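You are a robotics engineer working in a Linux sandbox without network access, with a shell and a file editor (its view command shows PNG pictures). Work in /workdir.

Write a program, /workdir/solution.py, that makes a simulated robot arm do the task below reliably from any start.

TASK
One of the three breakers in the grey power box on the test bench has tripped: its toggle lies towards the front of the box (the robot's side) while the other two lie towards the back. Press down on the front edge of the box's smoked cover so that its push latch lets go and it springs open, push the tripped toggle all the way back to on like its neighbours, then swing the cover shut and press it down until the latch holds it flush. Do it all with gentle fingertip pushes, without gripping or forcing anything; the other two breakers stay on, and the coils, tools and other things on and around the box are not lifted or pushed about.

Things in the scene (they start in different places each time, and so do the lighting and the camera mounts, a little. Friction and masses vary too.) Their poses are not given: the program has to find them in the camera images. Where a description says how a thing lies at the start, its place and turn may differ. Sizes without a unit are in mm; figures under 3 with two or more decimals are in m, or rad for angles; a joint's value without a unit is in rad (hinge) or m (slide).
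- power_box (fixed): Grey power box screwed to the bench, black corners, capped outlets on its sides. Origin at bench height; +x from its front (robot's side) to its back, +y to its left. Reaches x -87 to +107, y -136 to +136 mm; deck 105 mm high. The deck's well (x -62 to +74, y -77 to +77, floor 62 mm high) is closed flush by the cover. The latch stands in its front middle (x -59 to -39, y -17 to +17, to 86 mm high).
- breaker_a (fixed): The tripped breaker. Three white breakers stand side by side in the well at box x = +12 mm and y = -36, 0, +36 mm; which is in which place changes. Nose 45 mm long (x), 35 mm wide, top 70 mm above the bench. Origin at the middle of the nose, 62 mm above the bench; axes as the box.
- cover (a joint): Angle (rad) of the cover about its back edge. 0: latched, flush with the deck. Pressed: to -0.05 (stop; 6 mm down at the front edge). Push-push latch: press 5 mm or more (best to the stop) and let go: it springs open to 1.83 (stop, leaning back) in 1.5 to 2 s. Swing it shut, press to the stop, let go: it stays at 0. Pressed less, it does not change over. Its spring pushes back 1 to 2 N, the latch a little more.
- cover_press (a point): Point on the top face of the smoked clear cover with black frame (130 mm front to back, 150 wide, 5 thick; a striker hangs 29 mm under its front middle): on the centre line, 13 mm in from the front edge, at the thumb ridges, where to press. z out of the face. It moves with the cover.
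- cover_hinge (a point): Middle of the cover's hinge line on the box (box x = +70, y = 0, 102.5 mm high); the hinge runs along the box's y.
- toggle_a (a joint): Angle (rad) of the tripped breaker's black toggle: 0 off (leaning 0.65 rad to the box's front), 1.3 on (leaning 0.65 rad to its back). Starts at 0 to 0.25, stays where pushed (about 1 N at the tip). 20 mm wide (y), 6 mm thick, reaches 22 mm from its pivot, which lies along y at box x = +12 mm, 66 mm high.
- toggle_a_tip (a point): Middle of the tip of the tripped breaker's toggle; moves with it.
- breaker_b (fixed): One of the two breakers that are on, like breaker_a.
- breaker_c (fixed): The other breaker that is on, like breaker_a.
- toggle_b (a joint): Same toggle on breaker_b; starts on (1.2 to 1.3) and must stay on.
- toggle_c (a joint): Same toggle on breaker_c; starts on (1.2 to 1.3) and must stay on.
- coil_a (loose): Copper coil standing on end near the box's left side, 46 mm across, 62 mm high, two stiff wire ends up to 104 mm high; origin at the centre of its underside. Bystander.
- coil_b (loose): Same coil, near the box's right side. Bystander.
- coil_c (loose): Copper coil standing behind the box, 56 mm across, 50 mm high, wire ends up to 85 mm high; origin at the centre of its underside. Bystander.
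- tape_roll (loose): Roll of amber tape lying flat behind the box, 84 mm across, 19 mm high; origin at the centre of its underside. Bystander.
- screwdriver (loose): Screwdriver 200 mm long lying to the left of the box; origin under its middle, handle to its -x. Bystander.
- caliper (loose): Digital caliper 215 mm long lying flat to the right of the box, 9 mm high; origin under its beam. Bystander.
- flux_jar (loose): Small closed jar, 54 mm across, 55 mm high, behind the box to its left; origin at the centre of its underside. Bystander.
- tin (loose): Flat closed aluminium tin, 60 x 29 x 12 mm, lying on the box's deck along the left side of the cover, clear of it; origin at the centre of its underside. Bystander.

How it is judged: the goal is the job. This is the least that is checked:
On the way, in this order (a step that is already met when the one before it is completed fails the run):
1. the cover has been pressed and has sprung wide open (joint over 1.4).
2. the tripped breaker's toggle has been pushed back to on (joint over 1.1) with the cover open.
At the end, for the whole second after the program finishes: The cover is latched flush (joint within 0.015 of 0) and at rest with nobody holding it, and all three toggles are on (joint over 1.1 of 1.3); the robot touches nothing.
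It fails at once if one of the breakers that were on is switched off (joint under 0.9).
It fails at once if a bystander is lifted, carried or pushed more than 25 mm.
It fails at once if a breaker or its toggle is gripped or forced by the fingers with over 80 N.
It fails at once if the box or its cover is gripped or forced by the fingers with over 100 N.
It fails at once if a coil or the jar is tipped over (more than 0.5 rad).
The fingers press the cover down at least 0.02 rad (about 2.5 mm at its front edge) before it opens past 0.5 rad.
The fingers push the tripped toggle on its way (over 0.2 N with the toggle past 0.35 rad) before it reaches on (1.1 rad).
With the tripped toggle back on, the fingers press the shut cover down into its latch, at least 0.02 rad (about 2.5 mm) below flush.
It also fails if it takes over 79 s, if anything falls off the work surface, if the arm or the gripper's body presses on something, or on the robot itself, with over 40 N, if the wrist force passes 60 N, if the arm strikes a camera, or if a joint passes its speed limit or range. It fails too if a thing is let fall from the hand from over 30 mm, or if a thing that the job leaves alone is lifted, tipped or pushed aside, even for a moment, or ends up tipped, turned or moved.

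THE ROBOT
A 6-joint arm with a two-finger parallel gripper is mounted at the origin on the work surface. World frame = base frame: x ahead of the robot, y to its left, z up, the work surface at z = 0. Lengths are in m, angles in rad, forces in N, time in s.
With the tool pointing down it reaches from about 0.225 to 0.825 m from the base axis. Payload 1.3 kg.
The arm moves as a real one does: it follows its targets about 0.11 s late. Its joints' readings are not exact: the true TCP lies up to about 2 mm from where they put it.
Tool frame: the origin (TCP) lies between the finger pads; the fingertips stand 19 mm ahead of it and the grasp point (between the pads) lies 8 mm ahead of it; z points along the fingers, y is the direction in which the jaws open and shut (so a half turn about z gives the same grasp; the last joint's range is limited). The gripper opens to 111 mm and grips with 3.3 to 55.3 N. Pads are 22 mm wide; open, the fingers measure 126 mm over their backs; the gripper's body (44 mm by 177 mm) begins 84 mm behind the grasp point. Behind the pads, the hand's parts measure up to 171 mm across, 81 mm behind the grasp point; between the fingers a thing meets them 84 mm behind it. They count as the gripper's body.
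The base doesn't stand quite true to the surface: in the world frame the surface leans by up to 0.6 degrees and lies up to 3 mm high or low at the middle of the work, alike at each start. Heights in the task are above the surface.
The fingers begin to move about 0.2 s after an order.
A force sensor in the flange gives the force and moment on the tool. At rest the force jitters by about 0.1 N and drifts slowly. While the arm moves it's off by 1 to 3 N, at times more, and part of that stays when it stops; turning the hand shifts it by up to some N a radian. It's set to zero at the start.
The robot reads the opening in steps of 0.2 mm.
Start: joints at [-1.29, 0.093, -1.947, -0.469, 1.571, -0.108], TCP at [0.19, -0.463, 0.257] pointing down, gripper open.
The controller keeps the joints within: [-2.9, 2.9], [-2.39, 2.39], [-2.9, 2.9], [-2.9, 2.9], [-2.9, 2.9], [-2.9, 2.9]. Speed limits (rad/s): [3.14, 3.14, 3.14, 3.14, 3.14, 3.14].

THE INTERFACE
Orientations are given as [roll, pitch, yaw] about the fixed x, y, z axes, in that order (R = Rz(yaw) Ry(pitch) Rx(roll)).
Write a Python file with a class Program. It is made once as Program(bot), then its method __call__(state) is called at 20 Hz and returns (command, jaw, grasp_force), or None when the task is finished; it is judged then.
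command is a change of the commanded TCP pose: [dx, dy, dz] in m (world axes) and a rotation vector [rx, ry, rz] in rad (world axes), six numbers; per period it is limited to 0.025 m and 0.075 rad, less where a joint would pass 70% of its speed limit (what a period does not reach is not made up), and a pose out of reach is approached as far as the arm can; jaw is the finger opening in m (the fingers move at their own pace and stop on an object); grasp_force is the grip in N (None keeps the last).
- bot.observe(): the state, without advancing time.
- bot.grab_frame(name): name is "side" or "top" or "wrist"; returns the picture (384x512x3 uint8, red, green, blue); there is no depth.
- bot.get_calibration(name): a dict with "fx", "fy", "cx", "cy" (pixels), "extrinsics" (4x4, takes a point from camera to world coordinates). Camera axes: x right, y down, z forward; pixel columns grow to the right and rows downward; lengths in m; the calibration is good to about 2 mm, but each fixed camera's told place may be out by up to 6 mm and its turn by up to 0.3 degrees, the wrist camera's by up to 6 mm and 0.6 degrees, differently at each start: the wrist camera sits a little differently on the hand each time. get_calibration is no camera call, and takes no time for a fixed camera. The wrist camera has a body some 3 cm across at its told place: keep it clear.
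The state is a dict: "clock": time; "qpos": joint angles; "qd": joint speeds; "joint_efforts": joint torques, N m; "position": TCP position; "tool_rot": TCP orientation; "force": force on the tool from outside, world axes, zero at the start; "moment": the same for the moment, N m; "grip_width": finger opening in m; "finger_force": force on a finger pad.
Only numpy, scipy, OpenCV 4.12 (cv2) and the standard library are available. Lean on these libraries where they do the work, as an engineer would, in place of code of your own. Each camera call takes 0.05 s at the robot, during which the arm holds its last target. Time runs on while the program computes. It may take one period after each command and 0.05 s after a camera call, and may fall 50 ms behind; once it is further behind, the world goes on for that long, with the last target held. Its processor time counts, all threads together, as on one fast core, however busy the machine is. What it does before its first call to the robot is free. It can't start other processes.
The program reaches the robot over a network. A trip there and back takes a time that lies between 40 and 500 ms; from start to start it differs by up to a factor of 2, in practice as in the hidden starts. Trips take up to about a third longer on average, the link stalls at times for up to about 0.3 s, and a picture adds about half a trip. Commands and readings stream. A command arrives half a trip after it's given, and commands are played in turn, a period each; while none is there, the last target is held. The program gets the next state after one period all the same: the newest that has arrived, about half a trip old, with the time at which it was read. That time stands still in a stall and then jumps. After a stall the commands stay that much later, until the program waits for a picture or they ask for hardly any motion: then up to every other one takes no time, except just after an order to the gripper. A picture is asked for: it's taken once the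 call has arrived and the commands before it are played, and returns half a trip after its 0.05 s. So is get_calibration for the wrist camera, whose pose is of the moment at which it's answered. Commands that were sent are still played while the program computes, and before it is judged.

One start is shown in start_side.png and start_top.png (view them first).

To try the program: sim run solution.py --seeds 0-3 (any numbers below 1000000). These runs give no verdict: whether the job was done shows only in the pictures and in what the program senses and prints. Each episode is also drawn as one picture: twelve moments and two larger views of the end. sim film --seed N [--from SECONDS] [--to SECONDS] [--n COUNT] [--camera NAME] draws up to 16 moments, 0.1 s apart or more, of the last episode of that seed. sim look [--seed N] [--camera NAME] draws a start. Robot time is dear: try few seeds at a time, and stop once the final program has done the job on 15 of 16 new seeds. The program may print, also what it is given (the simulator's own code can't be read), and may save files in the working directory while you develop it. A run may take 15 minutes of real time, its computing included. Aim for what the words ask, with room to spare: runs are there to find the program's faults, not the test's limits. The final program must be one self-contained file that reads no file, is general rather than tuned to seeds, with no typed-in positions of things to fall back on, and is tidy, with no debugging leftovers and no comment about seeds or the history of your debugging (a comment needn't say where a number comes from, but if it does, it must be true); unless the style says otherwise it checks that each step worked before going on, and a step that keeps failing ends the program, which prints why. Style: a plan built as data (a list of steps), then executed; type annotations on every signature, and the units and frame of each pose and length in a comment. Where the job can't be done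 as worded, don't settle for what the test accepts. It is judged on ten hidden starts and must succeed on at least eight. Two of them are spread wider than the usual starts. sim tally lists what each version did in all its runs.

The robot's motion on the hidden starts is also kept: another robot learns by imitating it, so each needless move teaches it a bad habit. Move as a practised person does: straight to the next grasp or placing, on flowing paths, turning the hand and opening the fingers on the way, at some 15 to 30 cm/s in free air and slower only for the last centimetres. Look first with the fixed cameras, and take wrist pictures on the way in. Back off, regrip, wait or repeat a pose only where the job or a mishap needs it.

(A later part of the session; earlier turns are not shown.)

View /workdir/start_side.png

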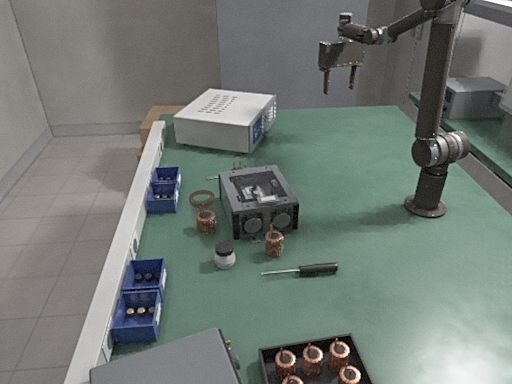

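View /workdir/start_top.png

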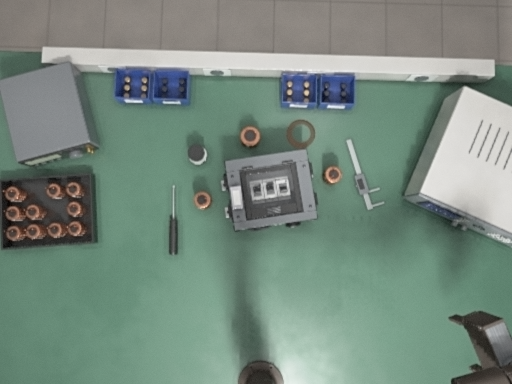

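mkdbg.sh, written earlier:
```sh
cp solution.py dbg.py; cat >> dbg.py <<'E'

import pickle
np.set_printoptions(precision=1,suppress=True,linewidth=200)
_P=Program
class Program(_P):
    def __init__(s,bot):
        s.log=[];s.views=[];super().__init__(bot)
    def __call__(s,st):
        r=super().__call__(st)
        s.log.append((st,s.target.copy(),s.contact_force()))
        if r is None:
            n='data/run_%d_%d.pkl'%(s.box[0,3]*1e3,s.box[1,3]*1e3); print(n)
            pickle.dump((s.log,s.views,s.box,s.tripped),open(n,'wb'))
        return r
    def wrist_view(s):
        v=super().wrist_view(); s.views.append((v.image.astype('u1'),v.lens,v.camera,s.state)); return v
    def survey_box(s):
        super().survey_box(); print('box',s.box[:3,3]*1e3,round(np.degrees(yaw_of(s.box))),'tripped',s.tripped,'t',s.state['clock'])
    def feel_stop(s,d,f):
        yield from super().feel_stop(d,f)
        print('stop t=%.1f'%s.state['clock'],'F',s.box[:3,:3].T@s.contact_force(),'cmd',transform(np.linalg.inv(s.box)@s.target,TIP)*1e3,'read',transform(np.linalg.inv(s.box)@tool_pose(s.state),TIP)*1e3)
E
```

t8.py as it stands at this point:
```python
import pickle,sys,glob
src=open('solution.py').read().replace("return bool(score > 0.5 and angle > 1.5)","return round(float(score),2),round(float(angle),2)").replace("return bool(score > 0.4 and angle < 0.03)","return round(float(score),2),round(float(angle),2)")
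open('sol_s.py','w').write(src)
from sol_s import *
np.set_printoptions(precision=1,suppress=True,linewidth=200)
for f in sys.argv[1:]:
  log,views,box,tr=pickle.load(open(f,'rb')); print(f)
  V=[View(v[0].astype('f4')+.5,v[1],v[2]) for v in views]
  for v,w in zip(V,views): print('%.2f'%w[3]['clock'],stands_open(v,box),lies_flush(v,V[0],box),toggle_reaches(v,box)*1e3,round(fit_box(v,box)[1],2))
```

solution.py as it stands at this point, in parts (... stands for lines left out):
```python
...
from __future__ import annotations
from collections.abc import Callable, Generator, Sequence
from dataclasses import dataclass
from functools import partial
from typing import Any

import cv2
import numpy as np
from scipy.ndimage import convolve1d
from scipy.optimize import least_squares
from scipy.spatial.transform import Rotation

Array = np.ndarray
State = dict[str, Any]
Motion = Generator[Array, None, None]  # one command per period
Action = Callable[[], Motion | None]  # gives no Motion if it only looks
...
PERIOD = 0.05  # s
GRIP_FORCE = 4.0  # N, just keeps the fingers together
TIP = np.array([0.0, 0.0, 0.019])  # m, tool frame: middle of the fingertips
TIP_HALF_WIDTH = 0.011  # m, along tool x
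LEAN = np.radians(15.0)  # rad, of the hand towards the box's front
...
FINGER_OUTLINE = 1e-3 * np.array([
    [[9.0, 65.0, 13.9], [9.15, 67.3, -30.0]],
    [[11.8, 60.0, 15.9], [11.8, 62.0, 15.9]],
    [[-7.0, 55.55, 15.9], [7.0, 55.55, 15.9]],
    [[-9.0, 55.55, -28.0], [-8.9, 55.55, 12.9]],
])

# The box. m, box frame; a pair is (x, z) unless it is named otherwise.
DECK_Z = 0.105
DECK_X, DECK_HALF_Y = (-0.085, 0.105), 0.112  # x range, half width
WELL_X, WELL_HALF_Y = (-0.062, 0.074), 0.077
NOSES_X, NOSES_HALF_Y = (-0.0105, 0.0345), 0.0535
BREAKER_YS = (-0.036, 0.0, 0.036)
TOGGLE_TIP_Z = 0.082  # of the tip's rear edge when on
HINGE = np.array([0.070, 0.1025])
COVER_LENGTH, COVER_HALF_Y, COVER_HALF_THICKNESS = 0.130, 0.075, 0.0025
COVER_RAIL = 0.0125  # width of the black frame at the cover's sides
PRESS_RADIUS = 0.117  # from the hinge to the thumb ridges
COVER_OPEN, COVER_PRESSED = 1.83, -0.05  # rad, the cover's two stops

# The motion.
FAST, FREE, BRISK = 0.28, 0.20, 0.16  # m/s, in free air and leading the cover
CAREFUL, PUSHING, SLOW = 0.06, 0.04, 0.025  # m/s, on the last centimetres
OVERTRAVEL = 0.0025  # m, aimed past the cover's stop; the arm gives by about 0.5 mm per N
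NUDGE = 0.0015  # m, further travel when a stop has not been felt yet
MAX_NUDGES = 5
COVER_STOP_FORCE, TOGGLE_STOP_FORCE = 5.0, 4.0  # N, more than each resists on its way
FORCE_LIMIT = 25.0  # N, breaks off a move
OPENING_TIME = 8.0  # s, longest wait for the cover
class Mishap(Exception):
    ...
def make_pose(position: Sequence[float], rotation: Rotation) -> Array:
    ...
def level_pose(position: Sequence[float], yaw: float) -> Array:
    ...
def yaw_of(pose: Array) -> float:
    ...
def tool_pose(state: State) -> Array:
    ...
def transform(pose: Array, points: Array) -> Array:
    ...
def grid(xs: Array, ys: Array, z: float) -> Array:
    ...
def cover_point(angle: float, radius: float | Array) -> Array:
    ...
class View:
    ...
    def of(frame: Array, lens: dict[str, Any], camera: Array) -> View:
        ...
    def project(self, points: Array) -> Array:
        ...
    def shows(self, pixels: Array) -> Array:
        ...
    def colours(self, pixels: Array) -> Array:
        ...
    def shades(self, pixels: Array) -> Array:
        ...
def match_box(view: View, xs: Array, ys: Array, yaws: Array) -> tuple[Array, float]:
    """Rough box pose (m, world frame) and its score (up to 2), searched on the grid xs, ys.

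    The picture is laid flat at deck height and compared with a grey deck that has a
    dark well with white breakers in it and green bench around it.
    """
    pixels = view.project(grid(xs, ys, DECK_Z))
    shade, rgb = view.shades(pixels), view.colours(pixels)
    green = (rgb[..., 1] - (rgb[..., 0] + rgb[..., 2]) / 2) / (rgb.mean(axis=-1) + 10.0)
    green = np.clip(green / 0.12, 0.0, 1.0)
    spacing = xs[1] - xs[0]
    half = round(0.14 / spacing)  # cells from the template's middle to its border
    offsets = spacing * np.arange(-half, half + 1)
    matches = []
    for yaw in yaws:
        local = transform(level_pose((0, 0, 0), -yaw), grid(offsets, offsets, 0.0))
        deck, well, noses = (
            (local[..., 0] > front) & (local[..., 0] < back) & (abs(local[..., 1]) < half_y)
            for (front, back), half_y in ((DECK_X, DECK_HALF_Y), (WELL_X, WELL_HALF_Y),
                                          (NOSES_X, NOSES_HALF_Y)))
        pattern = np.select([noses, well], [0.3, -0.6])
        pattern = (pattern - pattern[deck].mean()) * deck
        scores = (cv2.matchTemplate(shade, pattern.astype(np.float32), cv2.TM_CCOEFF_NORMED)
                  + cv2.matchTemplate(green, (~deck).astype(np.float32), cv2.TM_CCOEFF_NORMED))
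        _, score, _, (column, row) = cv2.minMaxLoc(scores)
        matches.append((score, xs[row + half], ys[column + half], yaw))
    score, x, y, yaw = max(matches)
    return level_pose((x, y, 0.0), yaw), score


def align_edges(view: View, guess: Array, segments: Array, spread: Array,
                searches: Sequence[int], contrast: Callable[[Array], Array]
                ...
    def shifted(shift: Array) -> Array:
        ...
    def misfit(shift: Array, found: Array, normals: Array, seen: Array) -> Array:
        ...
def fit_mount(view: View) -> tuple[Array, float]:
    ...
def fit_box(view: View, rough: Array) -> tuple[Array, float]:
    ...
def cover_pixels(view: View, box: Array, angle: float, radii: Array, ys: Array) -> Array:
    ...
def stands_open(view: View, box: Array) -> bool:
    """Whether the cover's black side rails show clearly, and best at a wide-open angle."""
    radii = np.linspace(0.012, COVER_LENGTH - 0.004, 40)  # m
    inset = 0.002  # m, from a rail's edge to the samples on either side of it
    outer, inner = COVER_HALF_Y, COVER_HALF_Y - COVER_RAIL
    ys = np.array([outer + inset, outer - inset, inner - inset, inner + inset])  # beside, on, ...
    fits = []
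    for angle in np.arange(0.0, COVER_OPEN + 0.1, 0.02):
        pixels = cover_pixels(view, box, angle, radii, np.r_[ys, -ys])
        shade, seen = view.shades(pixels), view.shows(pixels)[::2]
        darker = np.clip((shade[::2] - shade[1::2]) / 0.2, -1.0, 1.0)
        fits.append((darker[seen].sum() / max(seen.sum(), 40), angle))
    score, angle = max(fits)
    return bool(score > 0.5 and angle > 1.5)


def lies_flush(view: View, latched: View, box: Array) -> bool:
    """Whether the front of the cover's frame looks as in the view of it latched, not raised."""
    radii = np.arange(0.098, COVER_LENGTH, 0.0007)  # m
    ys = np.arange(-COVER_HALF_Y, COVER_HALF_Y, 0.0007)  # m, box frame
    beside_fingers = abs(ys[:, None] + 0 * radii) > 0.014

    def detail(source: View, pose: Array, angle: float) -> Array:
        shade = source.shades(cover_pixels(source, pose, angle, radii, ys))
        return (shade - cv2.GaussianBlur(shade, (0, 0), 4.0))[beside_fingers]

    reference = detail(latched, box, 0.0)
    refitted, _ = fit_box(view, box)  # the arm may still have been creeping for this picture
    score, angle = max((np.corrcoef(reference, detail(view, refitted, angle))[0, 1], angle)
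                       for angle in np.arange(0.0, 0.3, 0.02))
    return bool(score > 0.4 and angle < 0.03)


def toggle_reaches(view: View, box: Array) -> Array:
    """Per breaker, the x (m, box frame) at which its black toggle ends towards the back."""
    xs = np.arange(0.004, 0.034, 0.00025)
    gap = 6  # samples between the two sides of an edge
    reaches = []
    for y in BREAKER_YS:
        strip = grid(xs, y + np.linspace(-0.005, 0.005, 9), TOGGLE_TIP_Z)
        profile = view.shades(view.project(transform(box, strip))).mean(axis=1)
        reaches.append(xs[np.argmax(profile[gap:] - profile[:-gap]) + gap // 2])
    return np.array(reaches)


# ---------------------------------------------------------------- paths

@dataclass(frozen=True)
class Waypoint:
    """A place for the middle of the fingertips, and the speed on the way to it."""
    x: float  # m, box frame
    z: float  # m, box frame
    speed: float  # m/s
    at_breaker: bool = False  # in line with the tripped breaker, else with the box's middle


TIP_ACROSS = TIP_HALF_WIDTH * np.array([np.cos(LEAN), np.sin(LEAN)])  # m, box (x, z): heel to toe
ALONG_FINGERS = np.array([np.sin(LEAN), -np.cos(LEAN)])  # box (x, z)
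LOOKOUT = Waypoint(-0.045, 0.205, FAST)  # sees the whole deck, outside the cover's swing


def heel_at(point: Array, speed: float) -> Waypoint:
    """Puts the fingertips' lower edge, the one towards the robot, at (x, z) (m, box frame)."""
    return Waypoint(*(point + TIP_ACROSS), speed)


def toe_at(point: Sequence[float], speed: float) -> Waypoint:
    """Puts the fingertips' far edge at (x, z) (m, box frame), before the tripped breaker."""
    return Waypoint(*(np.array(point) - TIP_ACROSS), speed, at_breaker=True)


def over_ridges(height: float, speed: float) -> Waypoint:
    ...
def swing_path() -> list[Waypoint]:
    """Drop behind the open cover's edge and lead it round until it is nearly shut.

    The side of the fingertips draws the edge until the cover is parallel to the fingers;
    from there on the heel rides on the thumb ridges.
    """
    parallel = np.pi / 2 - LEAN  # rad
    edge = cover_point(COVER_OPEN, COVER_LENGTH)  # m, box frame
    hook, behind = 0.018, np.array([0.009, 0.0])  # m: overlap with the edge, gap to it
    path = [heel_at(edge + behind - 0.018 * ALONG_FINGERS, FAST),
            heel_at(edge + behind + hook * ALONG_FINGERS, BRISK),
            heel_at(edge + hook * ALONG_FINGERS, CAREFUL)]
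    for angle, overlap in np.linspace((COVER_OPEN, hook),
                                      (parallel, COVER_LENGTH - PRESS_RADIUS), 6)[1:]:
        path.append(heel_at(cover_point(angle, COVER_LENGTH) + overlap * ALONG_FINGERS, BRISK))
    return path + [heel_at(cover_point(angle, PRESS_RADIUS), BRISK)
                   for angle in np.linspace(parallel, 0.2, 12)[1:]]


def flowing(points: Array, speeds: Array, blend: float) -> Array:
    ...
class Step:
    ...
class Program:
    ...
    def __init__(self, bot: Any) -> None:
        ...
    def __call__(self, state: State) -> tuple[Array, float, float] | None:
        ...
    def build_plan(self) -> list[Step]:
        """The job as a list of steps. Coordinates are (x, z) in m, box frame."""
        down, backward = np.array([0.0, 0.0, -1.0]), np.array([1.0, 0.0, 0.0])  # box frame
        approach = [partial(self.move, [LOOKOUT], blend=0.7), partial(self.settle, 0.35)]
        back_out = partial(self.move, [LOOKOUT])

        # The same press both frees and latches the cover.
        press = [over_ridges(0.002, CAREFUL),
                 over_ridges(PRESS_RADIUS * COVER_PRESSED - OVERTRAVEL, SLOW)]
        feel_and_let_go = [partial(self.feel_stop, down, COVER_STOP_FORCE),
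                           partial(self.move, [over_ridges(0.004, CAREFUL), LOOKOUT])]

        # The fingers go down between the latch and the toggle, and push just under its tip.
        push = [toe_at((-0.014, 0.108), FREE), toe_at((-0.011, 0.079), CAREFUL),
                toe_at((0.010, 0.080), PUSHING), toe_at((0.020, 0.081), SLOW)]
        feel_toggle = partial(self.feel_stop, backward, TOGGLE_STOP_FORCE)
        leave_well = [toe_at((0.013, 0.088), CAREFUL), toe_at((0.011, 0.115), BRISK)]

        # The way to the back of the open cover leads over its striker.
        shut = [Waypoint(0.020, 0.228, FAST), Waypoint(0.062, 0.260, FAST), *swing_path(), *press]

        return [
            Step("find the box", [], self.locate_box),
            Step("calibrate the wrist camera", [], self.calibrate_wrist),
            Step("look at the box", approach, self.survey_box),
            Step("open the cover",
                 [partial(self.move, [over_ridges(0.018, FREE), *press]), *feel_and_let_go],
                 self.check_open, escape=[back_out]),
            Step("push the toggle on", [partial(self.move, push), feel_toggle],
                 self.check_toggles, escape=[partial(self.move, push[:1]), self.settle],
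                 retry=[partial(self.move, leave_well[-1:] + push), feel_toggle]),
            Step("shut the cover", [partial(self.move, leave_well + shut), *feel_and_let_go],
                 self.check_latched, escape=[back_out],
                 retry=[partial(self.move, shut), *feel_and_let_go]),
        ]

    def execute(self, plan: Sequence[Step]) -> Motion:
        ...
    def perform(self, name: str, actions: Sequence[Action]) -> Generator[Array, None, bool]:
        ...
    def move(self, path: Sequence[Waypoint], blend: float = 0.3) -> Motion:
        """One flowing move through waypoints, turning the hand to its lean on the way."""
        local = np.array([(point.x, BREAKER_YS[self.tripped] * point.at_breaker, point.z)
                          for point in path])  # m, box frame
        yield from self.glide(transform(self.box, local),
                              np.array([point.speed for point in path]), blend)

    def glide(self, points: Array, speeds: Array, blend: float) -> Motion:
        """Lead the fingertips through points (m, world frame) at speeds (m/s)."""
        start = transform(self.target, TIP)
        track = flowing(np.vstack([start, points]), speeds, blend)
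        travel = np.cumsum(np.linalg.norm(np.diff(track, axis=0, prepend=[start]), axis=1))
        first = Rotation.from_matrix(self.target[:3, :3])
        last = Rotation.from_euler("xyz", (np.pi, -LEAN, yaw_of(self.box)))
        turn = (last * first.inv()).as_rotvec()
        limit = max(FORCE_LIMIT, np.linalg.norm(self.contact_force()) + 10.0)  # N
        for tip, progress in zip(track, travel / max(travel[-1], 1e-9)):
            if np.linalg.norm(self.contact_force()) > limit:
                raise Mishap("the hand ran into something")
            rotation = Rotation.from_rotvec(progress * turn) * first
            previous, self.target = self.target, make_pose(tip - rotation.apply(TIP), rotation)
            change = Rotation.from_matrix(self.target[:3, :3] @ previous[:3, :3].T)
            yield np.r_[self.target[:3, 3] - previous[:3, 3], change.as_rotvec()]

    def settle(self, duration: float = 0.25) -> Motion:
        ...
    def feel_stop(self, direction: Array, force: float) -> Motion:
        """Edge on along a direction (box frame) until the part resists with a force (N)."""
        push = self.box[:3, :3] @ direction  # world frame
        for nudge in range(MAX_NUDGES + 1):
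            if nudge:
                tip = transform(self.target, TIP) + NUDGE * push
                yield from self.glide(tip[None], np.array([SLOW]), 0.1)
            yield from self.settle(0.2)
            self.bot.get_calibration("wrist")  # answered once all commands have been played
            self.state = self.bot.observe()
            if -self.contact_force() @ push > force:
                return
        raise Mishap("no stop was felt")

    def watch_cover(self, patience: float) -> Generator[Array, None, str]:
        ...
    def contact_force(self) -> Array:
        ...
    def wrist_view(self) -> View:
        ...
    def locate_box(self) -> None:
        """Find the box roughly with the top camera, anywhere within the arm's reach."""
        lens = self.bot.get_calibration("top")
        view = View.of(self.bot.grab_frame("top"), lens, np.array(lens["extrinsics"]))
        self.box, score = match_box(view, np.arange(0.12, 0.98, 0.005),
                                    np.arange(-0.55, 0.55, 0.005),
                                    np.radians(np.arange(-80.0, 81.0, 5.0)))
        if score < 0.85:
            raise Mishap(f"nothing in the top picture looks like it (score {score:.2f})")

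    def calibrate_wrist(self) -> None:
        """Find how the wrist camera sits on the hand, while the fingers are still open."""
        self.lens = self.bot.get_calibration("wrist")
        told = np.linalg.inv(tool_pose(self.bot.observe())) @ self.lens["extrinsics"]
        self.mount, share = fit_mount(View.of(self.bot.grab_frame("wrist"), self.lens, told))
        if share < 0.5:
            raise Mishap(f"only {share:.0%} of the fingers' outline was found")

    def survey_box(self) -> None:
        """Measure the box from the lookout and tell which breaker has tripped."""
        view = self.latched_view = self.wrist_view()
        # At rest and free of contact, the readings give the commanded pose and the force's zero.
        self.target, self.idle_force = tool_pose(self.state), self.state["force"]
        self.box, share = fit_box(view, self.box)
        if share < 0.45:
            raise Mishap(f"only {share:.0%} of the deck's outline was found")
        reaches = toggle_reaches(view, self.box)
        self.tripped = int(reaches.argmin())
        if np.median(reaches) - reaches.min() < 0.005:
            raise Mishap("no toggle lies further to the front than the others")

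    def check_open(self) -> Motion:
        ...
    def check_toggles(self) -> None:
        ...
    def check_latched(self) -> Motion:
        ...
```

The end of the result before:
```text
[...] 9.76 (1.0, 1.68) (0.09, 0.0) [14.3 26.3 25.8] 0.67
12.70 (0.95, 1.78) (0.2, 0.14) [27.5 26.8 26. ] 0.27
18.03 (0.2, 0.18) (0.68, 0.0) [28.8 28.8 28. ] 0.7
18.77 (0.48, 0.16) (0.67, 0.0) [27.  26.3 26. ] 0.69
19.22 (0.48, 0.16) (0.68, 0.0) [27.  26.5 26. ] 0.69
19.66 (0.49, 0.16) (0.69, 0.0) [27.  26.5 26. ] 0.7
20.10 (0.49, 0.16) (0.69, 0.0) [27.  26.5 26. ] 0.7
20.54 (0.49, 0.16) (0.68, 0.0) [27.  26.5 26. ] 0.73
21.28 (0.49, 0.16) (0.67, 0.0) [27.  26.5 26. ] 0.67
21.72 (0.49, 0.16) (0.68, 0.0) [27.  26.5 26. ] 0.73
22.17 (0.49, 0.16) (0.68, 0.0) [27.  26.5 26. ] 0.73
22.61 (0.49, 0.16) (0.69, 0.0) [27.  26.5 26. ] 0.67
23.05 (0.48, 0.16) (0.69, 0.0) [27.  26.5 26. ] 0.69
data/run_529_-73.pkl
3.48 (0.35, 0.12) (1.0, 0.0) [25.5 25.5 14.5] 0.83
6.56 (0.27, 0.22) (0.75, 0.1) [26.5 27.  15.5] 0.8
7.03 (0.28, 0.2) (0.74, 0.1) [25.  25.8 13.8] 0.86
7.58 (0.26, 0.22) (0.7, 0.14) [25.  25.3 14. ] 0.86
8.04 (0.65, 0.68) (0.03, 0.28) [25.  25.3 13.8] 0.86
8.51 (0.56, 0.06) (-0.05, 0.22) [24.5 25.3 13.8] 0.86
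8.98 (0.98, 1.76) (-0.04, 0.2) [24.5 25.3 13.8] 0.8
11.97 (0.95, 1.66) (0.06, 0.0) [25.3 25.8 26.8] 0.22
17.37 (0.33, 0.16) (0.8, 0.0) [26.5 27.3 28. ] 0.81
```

```bash
cd /workdir; rm data/run_*; sh mkdbg.sh; sim run dbg.py --seeds 20-21;  sim run dbg.py --seeds 35;  sim run dbg.py --seeds 38; python t8.py data/run_*
```

```text
seed 20: ran (18.81 s, 0.06 s of it while the program computed)
  peaks (forces smoothed over 0.04 s; joint_speed as a share of its limit): {'wrist_N': 9.97, 'joint_speed': 0.38}
  printed:
    box [467.5  88.4   1.9] 29 tripped 1 t 3.8667
    stop t=5.6 F [-1.   0.8  6.7] cmd [-36.4   0.   99.5] read [-35.   -3.3 102.3]
    stop t=11.6 F [-7.2  0.1  3.1] cmd [10.9  0.  78.2] read [ 9.  -1.9 77.8]
    stop t=16.1 F [-3.2  3.6  9.7] cmd [-36.4   0.   99.5] read [-35.5  -0.5 101.4]
    Done: all three breakers are on and the cover is latched.
    data/run_467_88.pkl
seed 21: ran (22.14 s, 0.07 s of it while the program computed)
  peaks (forces smoothed over 0.04 s; joint_speed as a share of its limit): {'wrist_N': 10.44, 'joint_speed': 0.31}
  printed:
    box [495.8 152.6   1.7] -27 tripped 2 t 4.225
    stop t=6.0 F [-2.6 -1.5  7.2] cmd [-36.4   0.   99.5] read [-34.5   1.1 102.5]
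    stop t=12.4 F [-6.4 -1.   2.1] cmd [ 9.4 36.  78.2] read [ 7.5 35.9 77.1]
    push the toggle on: the toggle is 4 mm short of its neighbours
    stop t=15.0 F [-5.7 -3.1  4.1] cmd [ 9.4 36.  78.2] read [ 8.1 35.7 77.8]
    stop t=19.4 F [-3.6 -4.4  9.3] cmd [-36.4   0.   99.5] read [-34.9  -0.1 101.7]
    Done: all three breakers are on and the cover is latched.
    data/run_495_152.pkl
seed 20 drawn, picture: /workdir/pics/film_8_20.png
seed 21 drawn, picture: /workdir/pics/film_8_21.png
2 run
seed 35: ran (18.52 s, 0.07 s of it while the program computed)
  peaks (forces smoothed over 0.04 s; joint_speed as a share of its limit): {'wrist_N': 8.79, 'joint_speed': 0.35}
  printed:
    box [476.  -64.9   2.2] 30 tripped 0 t 3.3333
    stop t=5.1 F [-0.7  0.4  6. ] cmd [-36.4  -0.   99.5] read [-36.2  -3.1 101.9]
    stop t=11.4 F [-6.5  1.2  2.8] cmd [ 10.9 -36.   78.2] read [  8.7 -36.6  77.6]
    stop t=15.8 F [-2.1  3.5  8.1] cmd [-36.4  -0.   99.5] read [-36.2  -1.1 101.1]
    Done: all three breakers are on and the cover is latched.
    data/run_475_-64.pkl
seed 35 drawn, picture: /workdir/pics/film_9_35.png
1 run
seed 38: ran (19.37 s)
  peaks (forces smoothed over 0.04 s; joint_speed as a share of its limit): {'wrist_N': 9.8, 'joint_speed': 0.29}
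  printed:
    box [558.1 -43.5   1.5] -19 tripped 0 t 3.95
    stop t=5.8 F [-3.3  0.   7.4] cmd [-36.4  -0.   99.5] read [-34.4  -1.  102.3]
    stop t=11.3 F [-6.  -0.3  2.7] cmd [  9.4 -36.   78.2] read [  7.8 -36.3  76.9]
    push the toggle on: the toggle is 3 mm short of its neighbours
    stop t=14.1 F [-5.4 -0.5  3.9] cmd [  9.4 -36.   78.2] read [  8.6 -36.9  77.9]
    push the toggle on: the toggle is 3 mm short of its neighbours
    stop t=16.8 F [-5.5 -0.3  4.4] cmd [  9.4 -36.   78.2] read [  8.6 -37.   77.9]
    push the toggle on: the toggle is 3 mm short of its neighbours
    Stopped: could not push the toggle on in 3 tries.
    data/run_558_-43.pkl
seed 38 drawn, picture: /workdir/pics/film_10_38.png
1 run
data/run_467_88.pkl
3.87 (0.44, 0.16) (1.0, 0.0) [25.5 14.5 25.8] 0.8
6.95 (0.47, 0.12) (0.42, 0.1) [26.8 15.8 27.3] 0.78
7.28 (0.46, 0.14) (0.62, 0.12) [25.5 14.8 26.3] 0.77
7.58 (0.91, 0.52) (0.13, 0.28) [25.5 14.8 25.8] 0.75
7.92 (0.81, 1.0) (0.13, 0.04) [23.3 23.5 33. ] 0.72
8.23 (0.58, 0.12) (0.1, 0.22) [25.5 14.8 25.8] 0.64
8.56 (0.98, 1.84) (0.1, 0.04) [25.8 14.8 25.8] 0.73
11.85 (0.96, 1.8) (0.04, 0.28) [26.  27.3 26.3] 0.19
17.40 (0.45, 0.16) (0.63, 0.0) [27.3 28.3 27.8] 0.75
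data/run_475_-64.pkl
3.33 (0.31, 0.14) (1.0, 0.0) [15.  26.5 26. ] 0.78
6.40 (0.41, 0.14) (0.59, 0.1) [15.5 27.3 26.8] 0.77
6.71 (0.54, 0.12) (0.55, 0.12) [15.  26.3 25.8] 0.81
7.02 (0.61, 0.1) (0.52, 0.12) [14.5 26.5 25.8] 0.81
7.32 (0.76, 0.32) (0.15, 0.28) [14.5 26.5 25.8] 0.81
7.63 (0.87, 0.78) (0.01, 0.06) [14.5 26.5 25.8] 0.78
7.94 (0.55, 0.08) (0.05, 0.28) [14.5  8.3 25.8] 0.77
8.26 (0.68, 1.54) (0.03, 0.28) [14.5 25.8 25.3] 0.7
11.59 (0.96, 1.78) (0.09, 0.02) [26.8 26.3 25.8] 0.33
17.11 (0.28, 0.16) (0.52, 0.0) [28.3 27.8 27.3] 0.78
data/run_495_152.pkl
4.22 (0.13, 1.66) (1.0, 0.0) [25.3 26.3 14.8] 0.8
7.30 (0.1, 0.06) (0.78, 0.1) [26.  27.  14.8] 0.77
7.62 (0.07, 1.58) (0.78, 0.1) [25.5 26.3 14.5] 0.8
7.92 (0.08, 1.58) (0.74, 0.1) [25.5 26.3 14. ] 0.86
8.23 (0.08, 1.58) (0.77, 0.12) [25.5 26.3 14. ] 0.88
8.54 (0.1, 0.56) (0.72, 0.24) [25.5 26.3 14. ] 0.84
8.85 (0.65, 0.62) (0.06, 0.26) [25.5 26.3 14. ] 0.83
9.16 (0.47, 0.12) (0.01, 0.22) [25.5 13.3 19.3] 0.77
9.47 (0.68, 0.08) (0.0, 0.28) [25.5 26.3 14. ] 0.72
9.78 (1.0, 1.72) (-0.02, 0.2) [25.5 26.3 14. ] 0.84
12.59 (0.93, 1.6) (0.2, 0.06) [25.5 26.5 22. ] 0.08
15.20 (0.97, 1.62) (0.19, 0.06) [25.5 26.5 26.5] 0.09
20.72 (0.12, 0.56) (0.83, 0.0) [27.8 28.5 28.5] 0.86
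data/run_558_-43.pkl
3.95 (0.33, 0.34) (1.0, 0.0) [10.8 21.5 25. ] 0.84
7.13 (0.19, 0.54) (0.76, 0.1) [12.  22.8 26.5] 0.83
7.52 (0.23, 0.38) (0.79, 0.12) [10.8 22.3 25.5] 0.86
7.89 (0.2, 0.76) (0.01, 0.22) [10.8 21.8 21. ] 0.84
8.27 (0.36, 0.04) (-0.04, 0.28) [10.8 21.8 21.8] 0.72
8.65 (0.81, 1.52) (-0.05, 0.28) [10.8 21.8 24.8] 0.75
11.62 (1.0, 1.8) (0.02, 0.1) [22.5 26.8 25.5] 0.34
14.37 (1.0, 1.78) (0.02, 0.12) [22.8 26.8 25.8] 0.31
17.11 (1.0, 1.8) (0.02, 0.12) [22.8 26.8 25.8] 0.33
```

```bash
cd /workdir; cat > t9.py <<'E'
from solution import *
import pickle,sys
rows=[]
for f in sys.argv[1:]:
  log,views,box,tr=pickle.load(open(f,'rb'))
  V=[View(v[0].astype('f4'),v[1],v[2]) for v in views]
  low=[v for v in V if v.camera[2,3]<.3]
  r=[]
  for v in [V[0],low[0],low[-1]]:
    g=grid(np.arange(.045,-.015,-.0002),np.arange(.06,-.06,-.0002),.082)
    z=v.colours(v.project(transform(box,g))).astype('u1').copy()
    for y,x in zip(BREAKER_YS,toggle_reaches(v,box)): cv2.circle(z,(int((.06-y)*5000),int((.045-x)*5000)),3,(255,0,0),-1)
    r.append(z)
  rows.append(np.hstack(r))
cv2.imwrite('z.png',np.vstack(rows)[...,::-1])
E
python t9.py data/run_*
```

View /workdir/z.png

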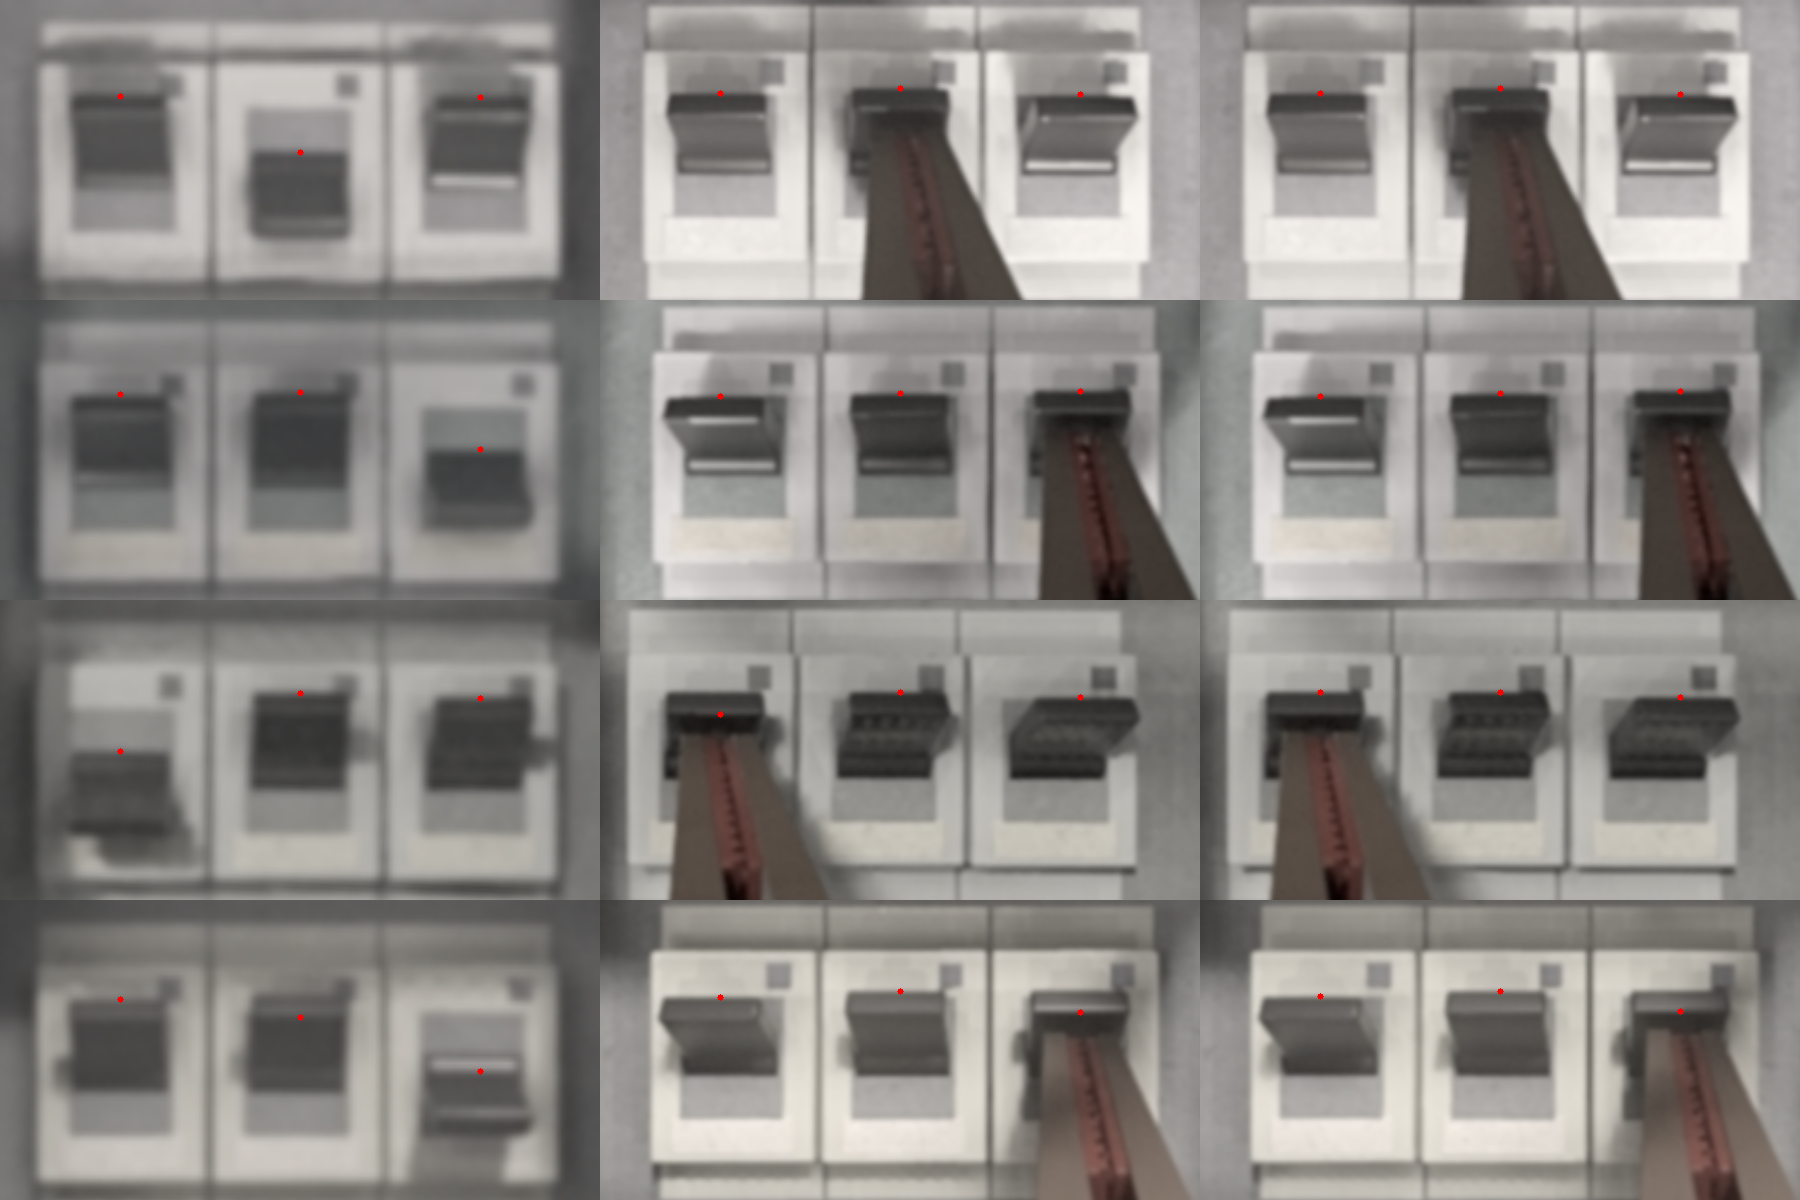

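```bash
cd /workdir; python - <<'E'
s=open('solution.py').read()
def rep(a,b):
    global s
    assert s.count(a)==1,a
    s=s.replace(a,b)
a=s.index('def toggle_reaches'); b=s.index('# ---------------------------------------------------------------- paths')
s=s[:a]+'''def toggle_shades(view: View, box: Array) -> Array:
    """Per breaker, the shade along its middle at TOGGLE_XS, with thin glints taken out."""
    strips = (grid(TOGGLE_XS, y + np.linspace(-0.005, 0.005, 9), TOGGLE_TIP_Z) for y in BREAKER_YS)
    shades = [view.shades(view.project(transform(box, strip))).mean(axis=1) for strip in strips]
    return grey_opening(shades, size=(1, 13))


def toggle_leans(view: View, box: Array) -> Array:
    """Per breaker, how much darker the front of its slot is than the back: positive if off."""
    shades = toggle_shades(view, box)
    front, back = abs(TOGGLE_XS - 0.0035) < 0.002, abs(TOGGLE_XS - 0.020) < 0.003
    return shades[:, back].mean(axis=1) - shades[:, front].mean(axis=1)


def toggle_reaches(view: View, box: Array) -> Array:
    """Per breaker, the x (m, box frame) at which its black toggle ends towards the back."""
    shades = median_filter(toggle_shades(view, box), size=(1, 33), mode="nearest")
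    gap = 8  # samples between the two sides of an edge
    return TOGGLE_XS[np.argmax(shades[:, gap:] - shades[:, :-gap], axis=1) + gap // 2]


'''+s[b:]
rep("import convolve1d","import convolve1d, grey_opening, median_filter")
rep("HINGE = ","TOGGLE_XS = np.arange(0.0, 0.031, 0.00025)  # where the toggles are sampled in pictures\nHINGE = ")
rep('''        reaches = toggle_reaches(view, self.box)
        self.tripped = int(reaches.argmin())
        if np.median(reaches) - reaches.min() < 0.005:
''','''        leans = toggle_leans(view, self.box)
        self.tripped = int(leans.argmax())
        if leans.max() - np.median(leans) < 0.2:
''')
open('solution.py','w').write(s)
E
sed -i 's/toggle_reaches(v,box)\*1e3,/toggle_reaches(v,box)*1e3,toggle_leans(v,box)*10,/' t8.py; python t8.py data/run_*
```

```text
data/run_467_88.pkl
3.87 (0.44, 0.16) (1.0, 0.0) [26.2 14.5 26.5] [-5.4  5.7 -5.2] 0.8
6.95 (0.47, 0.12) (0.42, 0.1) [27.2 15.5 27.8] [-4.6  5.8 -4.2] 0.78
7.28 (0.46, 0.14) (0.62, 0.12) [26.5 14.8 26.8] [-3.9  6.  -3.9] 0.77
7.58 (0.91, 0.52) (0.13, 0.28) [26.2 14.5 26.5] [-5.6  5.8 -5.9] 0.75
7.92 (0.81, 1.0) (0.13, 0.04) [23.2 23.5  1. ] [-9.   0.2 -9.2] 0.72
8.23 (0.58, 0.12) (0.1, 0.22) [26.2 14.5 26.2] [-6.4  6.6 -6.6] 0.64
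8.56 (0.98, 1.84) (0.1, 0.04) [26.2 14.5 26.5] [-6.4  6.5 -6.4] 0.73
11.85 (0.96, 1.8) (0.04, 0.28) [25.8 27.5 27.5] [-6.  -2.3 -5.7] 0.19
17.40 (0.45, 0.16) (0.63, 0.0) [28.  28.2 28.2] [-5.5 -5.7 -5.2] 0.75
data/run_475_-64.pkl
3.33 (0.31, 0.14) (1.0, 0.0) [14.8 26.5 26.2] [ 4.2 -5.9 -4.9] 0.78
6.40 (0.41, 0.14) (0.59, 0.1) [15.8 27.2 26.8] [ 4.  -5.2 -4.1] 0.77
6.71 (0.54, 0.12) (0.55, 0.12) [15.  26.5 26. ] [ 4.6 -5.6 -4.3] 0.81
7.02 (0.61, 0.1) (0.52, 0.12) [14.8 26.2 26. ] [ 4.9 -5.1 -3.8] 0.81
7.32 (0.76, 0.32) (0.15, 0.28) [14.8 26.  26. ] [ 4.  -5.8 -5.1] 0.81
7.63 (0.87, 0.78) (0.01, 0.06) [14.8  2.   2.3] [ 6.4 -4.1 -3.5] 0.78
7.94 (0.55, 0.08) (0.05, 0.28) [14.8 18.5 26. ] [ 5.2 -5.8 -8.2] 0.77
8.26 (0.68, 1.54) (0.03, 0.28) [14.8 26.  25.8] [ 5.5 -9.3 -8.3] 0.7
11.59 (0.96, 1.78) (0.09, 0.02) [26.8 26.5 26.2] [-3.  -6.7 -6.1] 0.33
17.11 (0.28, 0.16) (0.52, 0.0) [28.2 28.  27.8] [-6.  -5.7 -4.9] 0.78
data/run_495_152.pkl
4.22 (0.13, 1.66) (1.0, 0.0) [25.5 26.2 14.8] [-6.9 -8.   5.6] 0.8
7.30 (0.1, 0.06) (0.78, 0.1) [26.  26.8 15. ] [-7.  -8.   5.9] 0.77
7.62 (0.07, 1.58) (0.78, 0.1) [25.5 26.2 14.5] [-6.9 -7.8  5.5] 0.8
7.92 (0.08, 1.58) (0.74, 0.1) [25.5 26.2 14.2] [-6.7 -7.7  5.7] 0.86
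8.23 (0.08, 1.58) (0.77, 0.12) [25.5 26.2 14.2] [-6.7 -7.7  5.7] 0.88
8.54 (0.1, 0.56) (0.72, 0.24) [25.5 26.  14.2] [-6.6 -7.6  5.6] 0.84
8.85 (0.65, 0.62) (0.06, 0.26) [25.2 26.  14.2] [-6.8 -7.8  5.7] 0.83
9.16 (0.47, 0.12) (0.01, 0.22) [25.  13.2 17.8] [-8.6  7.   1.3] 0.77
9.47 (0.68, 0.08) (0.0, 0.28) [25.2 26.  14.2] [ -9.2 -10.6   6.3] 0.72
9.78 (1.0, 1.72) (-0.02, 0.2) [25.2 26.  14.2] [ -9.4 -11.8   7.1] 0.84
12.59 (0.93, 1.6) (0.2, 0.06) [25.2 26.5 26.5] [-8.  -9.  -5.4] 0.08
15.20 (0.97, 1.62) (0.19, 0.06) [25.  26.8 26.8] [-7.9 -9.  -4.8] 0.09
20.72 (0.12, 0.56) (0.83, 0.0) [27.5 28.2 28.2] [-7.2 -8.4 -7.9] 0.86
data/run_558_-43.pkl
3.95 (0.33, 0.34) (1.0, 0.0) [10.2 21.5 25. ] [ 4.5 -5.8 -5.2] 0.84
7.13 (0.19, 0.54) (0.76, 0.1) [11.2 22.5 26. ] [ 4.1 -6.1 -5.4] 0.83
7.52 (0.23, 0.38) (0.79, 0.12) [10.2 21.8 25.5] [ 4.1 -5.6 -4.7] 0.86
7.89 (0.2, 0.76) (0.01, 0.22) [10.  21.5 21.2] [ 3.2 -4.2 -5.5] 0.84
8.27 (0.36, 0.04) (-0.04, 0.28) [10.2 28.  21. ] [-1.9  2.5 -7. ] 0.72
8.65 (0.81, 1.52) (-0.05, 0.28) [10.2 21.8 25. ] [ 5.8 -7.5 -6.8] 0.75
11.62 (1.0, 1.8) (0.02, 0.1) [27.  26.8 25.5] [-2.1 -6.4 -6.3] 0.34
14.37 (1.0, 1.78) (0.02, 0.12) [27.  26.8 25.5] [-1.8 -6.5 -5.9] 0.31
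17.11 (1.0, 1.8) (0.02, 0.12) [27.  26.8 25.5] [-1.8 -6.6 -6. ] 0.33
```

```bash
cd /workdir; sed -i 's/toe_at((0.020, 0.081), SLOW)/toe_at((0.0208, 0.081), SLOW)/' solution.py; python - <<'E'
s=open('solution.py').read()
def rep(a,b):
    global s
    assert s.count(a)==1,a
    s=s.replace(a,b)
rep('''    ys = np.array([outer + inset, outer - inset, inner - inset, inner + inset])  # beside, on, ...
''','''    # m, box frame: for each edge of a rail, a sample beside the rail and one on it
    ys = np.array([outer + inset, outer - inset, inner - inset, inner + inset])
''')
rep("    beside_fingers = abs(ys[:, None] + 0 * radii) > 0.014\n","    beside_fingers = abs(ys) > 0.014\n")
rep("4.0))[beside_fingers]","4.0))[beside_fingers].ravel()")
rep("WELL_X, WELL_HALF_Y = (-0.062, 0.074), 0.077\n","WELL_X, WELL_HALF_Y = (-0.062, 0.074), 0.077  # x range, half width\n")
rep("(-0.0105, 0.0345), 0.0535\n","(-0.0105, 0.0345), 0.0535  # the same, of all three breakers\n")
rep("# The box. m, box frame; a pair is (x, z) unless it is named otherwise.","# The box. m, box frame.")
rep("HINGE = np.array([0.070, 0.1025])","HINGE = np.array([0.070, 0.1025])  # (x, z)")
rep("TIP_ACROSS = TIP_HALF_WIDTH * np.array([np.cos(LEAN), np.sin(LEAN)])  # m, box (x, z): heel to toe\nALONG_FINGERS = np.array([np.sin(LEAN), -np.cos(LEAN)])  # box (x, z)",
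"# The leaning fingertips have a low edge towards the robot (heel) and a far edge (toe).\nTO_TOE = TIP_HALF_WIDTH * np.array([np.cos(LEAN), np.sin(LEAN)])  # m, box frame (x, z)\nALONG_FINGERS = np.array([np.sin(LEAN), -np.cos(LEAN)])  # unit vector, box frame (x, z)")
s=s.replace("TIP_ACROSS","TO_TOE")
rep("Puts the fingertips' lower edge, the one towards the robot, at","Puts the heel at")
rep("Puts the fingertips' far edge at (x, z) (m, box frame), before the tripped breaker.","Puts the toe at (x, z) (m, box frame), in line with the tripped breaker.")
rep("    hook, behind = 0.018, np.array([0.009, 0.0])  # m: overlap with the edge, gap to it\n    path = [heel_at(edge + behind - 0.018 * ALONG_FINGERS, FAST),",
"    hook, behind = 0.018, np.array([0.009, 0.0])  # m: overlap with the edge, gap to it\n    path = [heel_at(edge + behind - hook * ALONG_FINGERS, FAST),")
rep("xs[1] - xs[0]\n","xs[1] - xs[0]  # m\n")
rep("searched on the grid xs, ys.","on the grid xs, ys (m).")
rep("    radii = np.linspace(0.012, COVER_LENGTH - 0.004, 40)  # m\n","    radii = np.linspace(0.012, COVER_LENGTH - 0.004, 40)  # m, from the hinge\n")
rep("COVER_LENGTH, 0.0007)  # m\n","COVER_LENGTH, 0.0007)  # m, from the hinge\n")
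rep("strips = (grid(","# m, box frame: a strip 10 mm wide over each toggle\n    strips = (grid(")
rep("    front, back = abs(","    # Stretches of box x (m) that only an off toggle, and only an on toggle, covers.\n    front, back = abs(")
rep("        self.box, score = match_box(view, np.arange(0.12, 0.98, 0.005),\n                                    np.arange(-0.55, 0.55, 0.005),\n                                    np.radians(np.arange(-80.0, 81.0, 5.0)))",
"        xs, ys = np.arange(0.12, 0.98, 0.005), np.arange(-0.55, 0.55, 0.005)  # m, world frame\n        self.box, score = match_box(view, xs, ys, np.radians(np.arange(-80.0, 81.0, 5.0)))")
rep("        start = transform(self.target, TIP)\n","        start = transform(self.target, TIP)  # m, world frame\n")
rep("+ NUDGE * push\n","+ NUDGE * push  # m, world frame\n")
rep("        told = np.linalg.inv(tool_pose(self.bot.observe())) @ self.lens[\"extrinsics\"]\n","        tool = tool_pose(self.bot.observe())  # m, world frame\n        told = np.linalg.inv(tool) @ self.lens[\"extrinsics\"]  # m, tool frame\n")
rep('''"""One flowing move through waypoints, turning the hand to its lean on the way."""''','''"""One flowing move through waypoints, its corners blended over blend (s)."""''')
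rep('''at speeds (m/s)."""''','''at speeds (m/s).

        The hand turns to its lean at the box on the way.
        """''')
open('solution.py','w').write(s)
E
python t8.py data/run_467_88.pkl | tail -2; awk 'length>100' solution.py; sim run solution.py --seeds 1000-1007
```

```text
11.85 (0.96, 1.8) (0.04, 0.28) [25.8 27.5 27.5] [-6.  -2.3 -5.7] 0.19
17.40 (0.45, 0.16) (0.63, 0.0) [28.  28.2 28.2] [-5.5 -5.7 -5.2] 0.75
seed 1000: ran (20.11 s, 0.06 s of it while the program computed)
  peaks (forces smoothed over 0.04 s; joint_speed as a share of its limit): {'wrist_N': 12.25, 'joint_speed': 0.34}
  printed:
    Done: all three breakers are on and the cover is latched.
seed 1001: ran (18.02 s, 0.06 s of it while the program computed)
  peaks (forces smoothed over 0.04 s; joint_speed as a share of its limit): {'wrist_N': 11.24, 'joint_speed': 0.36}
  printed:
    Done: all three breakers are on and the cover is latched.
seed 1002: ran (19.03 s, 0.05 s of it while the program computed)
  peaks (forces smoothed over 0.04 s; joint_speed as a share of its limit): {'wrist_N': 9.86, 'joint_speed': 0.29}
  printed:
    Done: all three breakers are on and the cover is latched.
seed 1003: ran (18.72 s, 0.05 s of it while the program computed)
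  peaks (forces smoothed over 0.04 s; joint_speed as a share of its limit): {'wrist_N': 9.19, 'joint_speed': 0.31}
  printed:
    Done: all three breakers are on and the cover is latched.
seed 1004: ran (18.64 s, 0.05 s of it while the program computed)
  peaks (forces smoothed over 0.04 s; joint_speed as a share of its limit): {'wrist_N': 10.92, 'joint_speed': 0.32}
  printed:
    Done: all three breakers are on and the cover is latched.
seed 1005: ran (19.12 s)
  peaks (forces smoothed over 0.04 s; joint_speed as a share of its limit): {'wrist_N': 11.91, 'joint_speed': 0.37}
  printed:
    Done: all three breakers are on and the cover is latched.
seed 1006: ran (18.36 s, 0.05 s of it while the program computed)
  peaks (forces smoothed over 0.04 s; joint_speed as a share of its limit): {'wrist_N': 10.08, 'joint_speed': 0.28}
  printed:
    Done: all three breakers are on and the cover is latched.
seed 1007: ran (18.41 s, 0.05 s of it while the program computed)
  peaks (forces smoothed over 0.04 s; joint_speed as a share of its limit): {'wrist_N': 9.91, 'joint_speed': 0.3}
  printed:
    Done: all three breakers are on and the cover is latched.
seed 1000 drawn, picture: /workdir/pics/film_18_1000.png
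seed 1001 drawn, picture: /workdir/pics/film_18_1001.png
seed 1002 drawn, picture: /workdir/pics/film_18_1002.png
seed 1003 drawn, picture: /workdir/pics/film_18_1003.png
seed 1004 drawn, picture: /workdir/pics/film_18_1004.png
seed 1005 drawn, picture: /workdir/pics/film_18_1005.png
seed 1006 drawn, picture: /workdir/pics/film_18_1006.png
seed 1007 drawn, picture: /workdir/pics/film_18_1007.png
8 run
```

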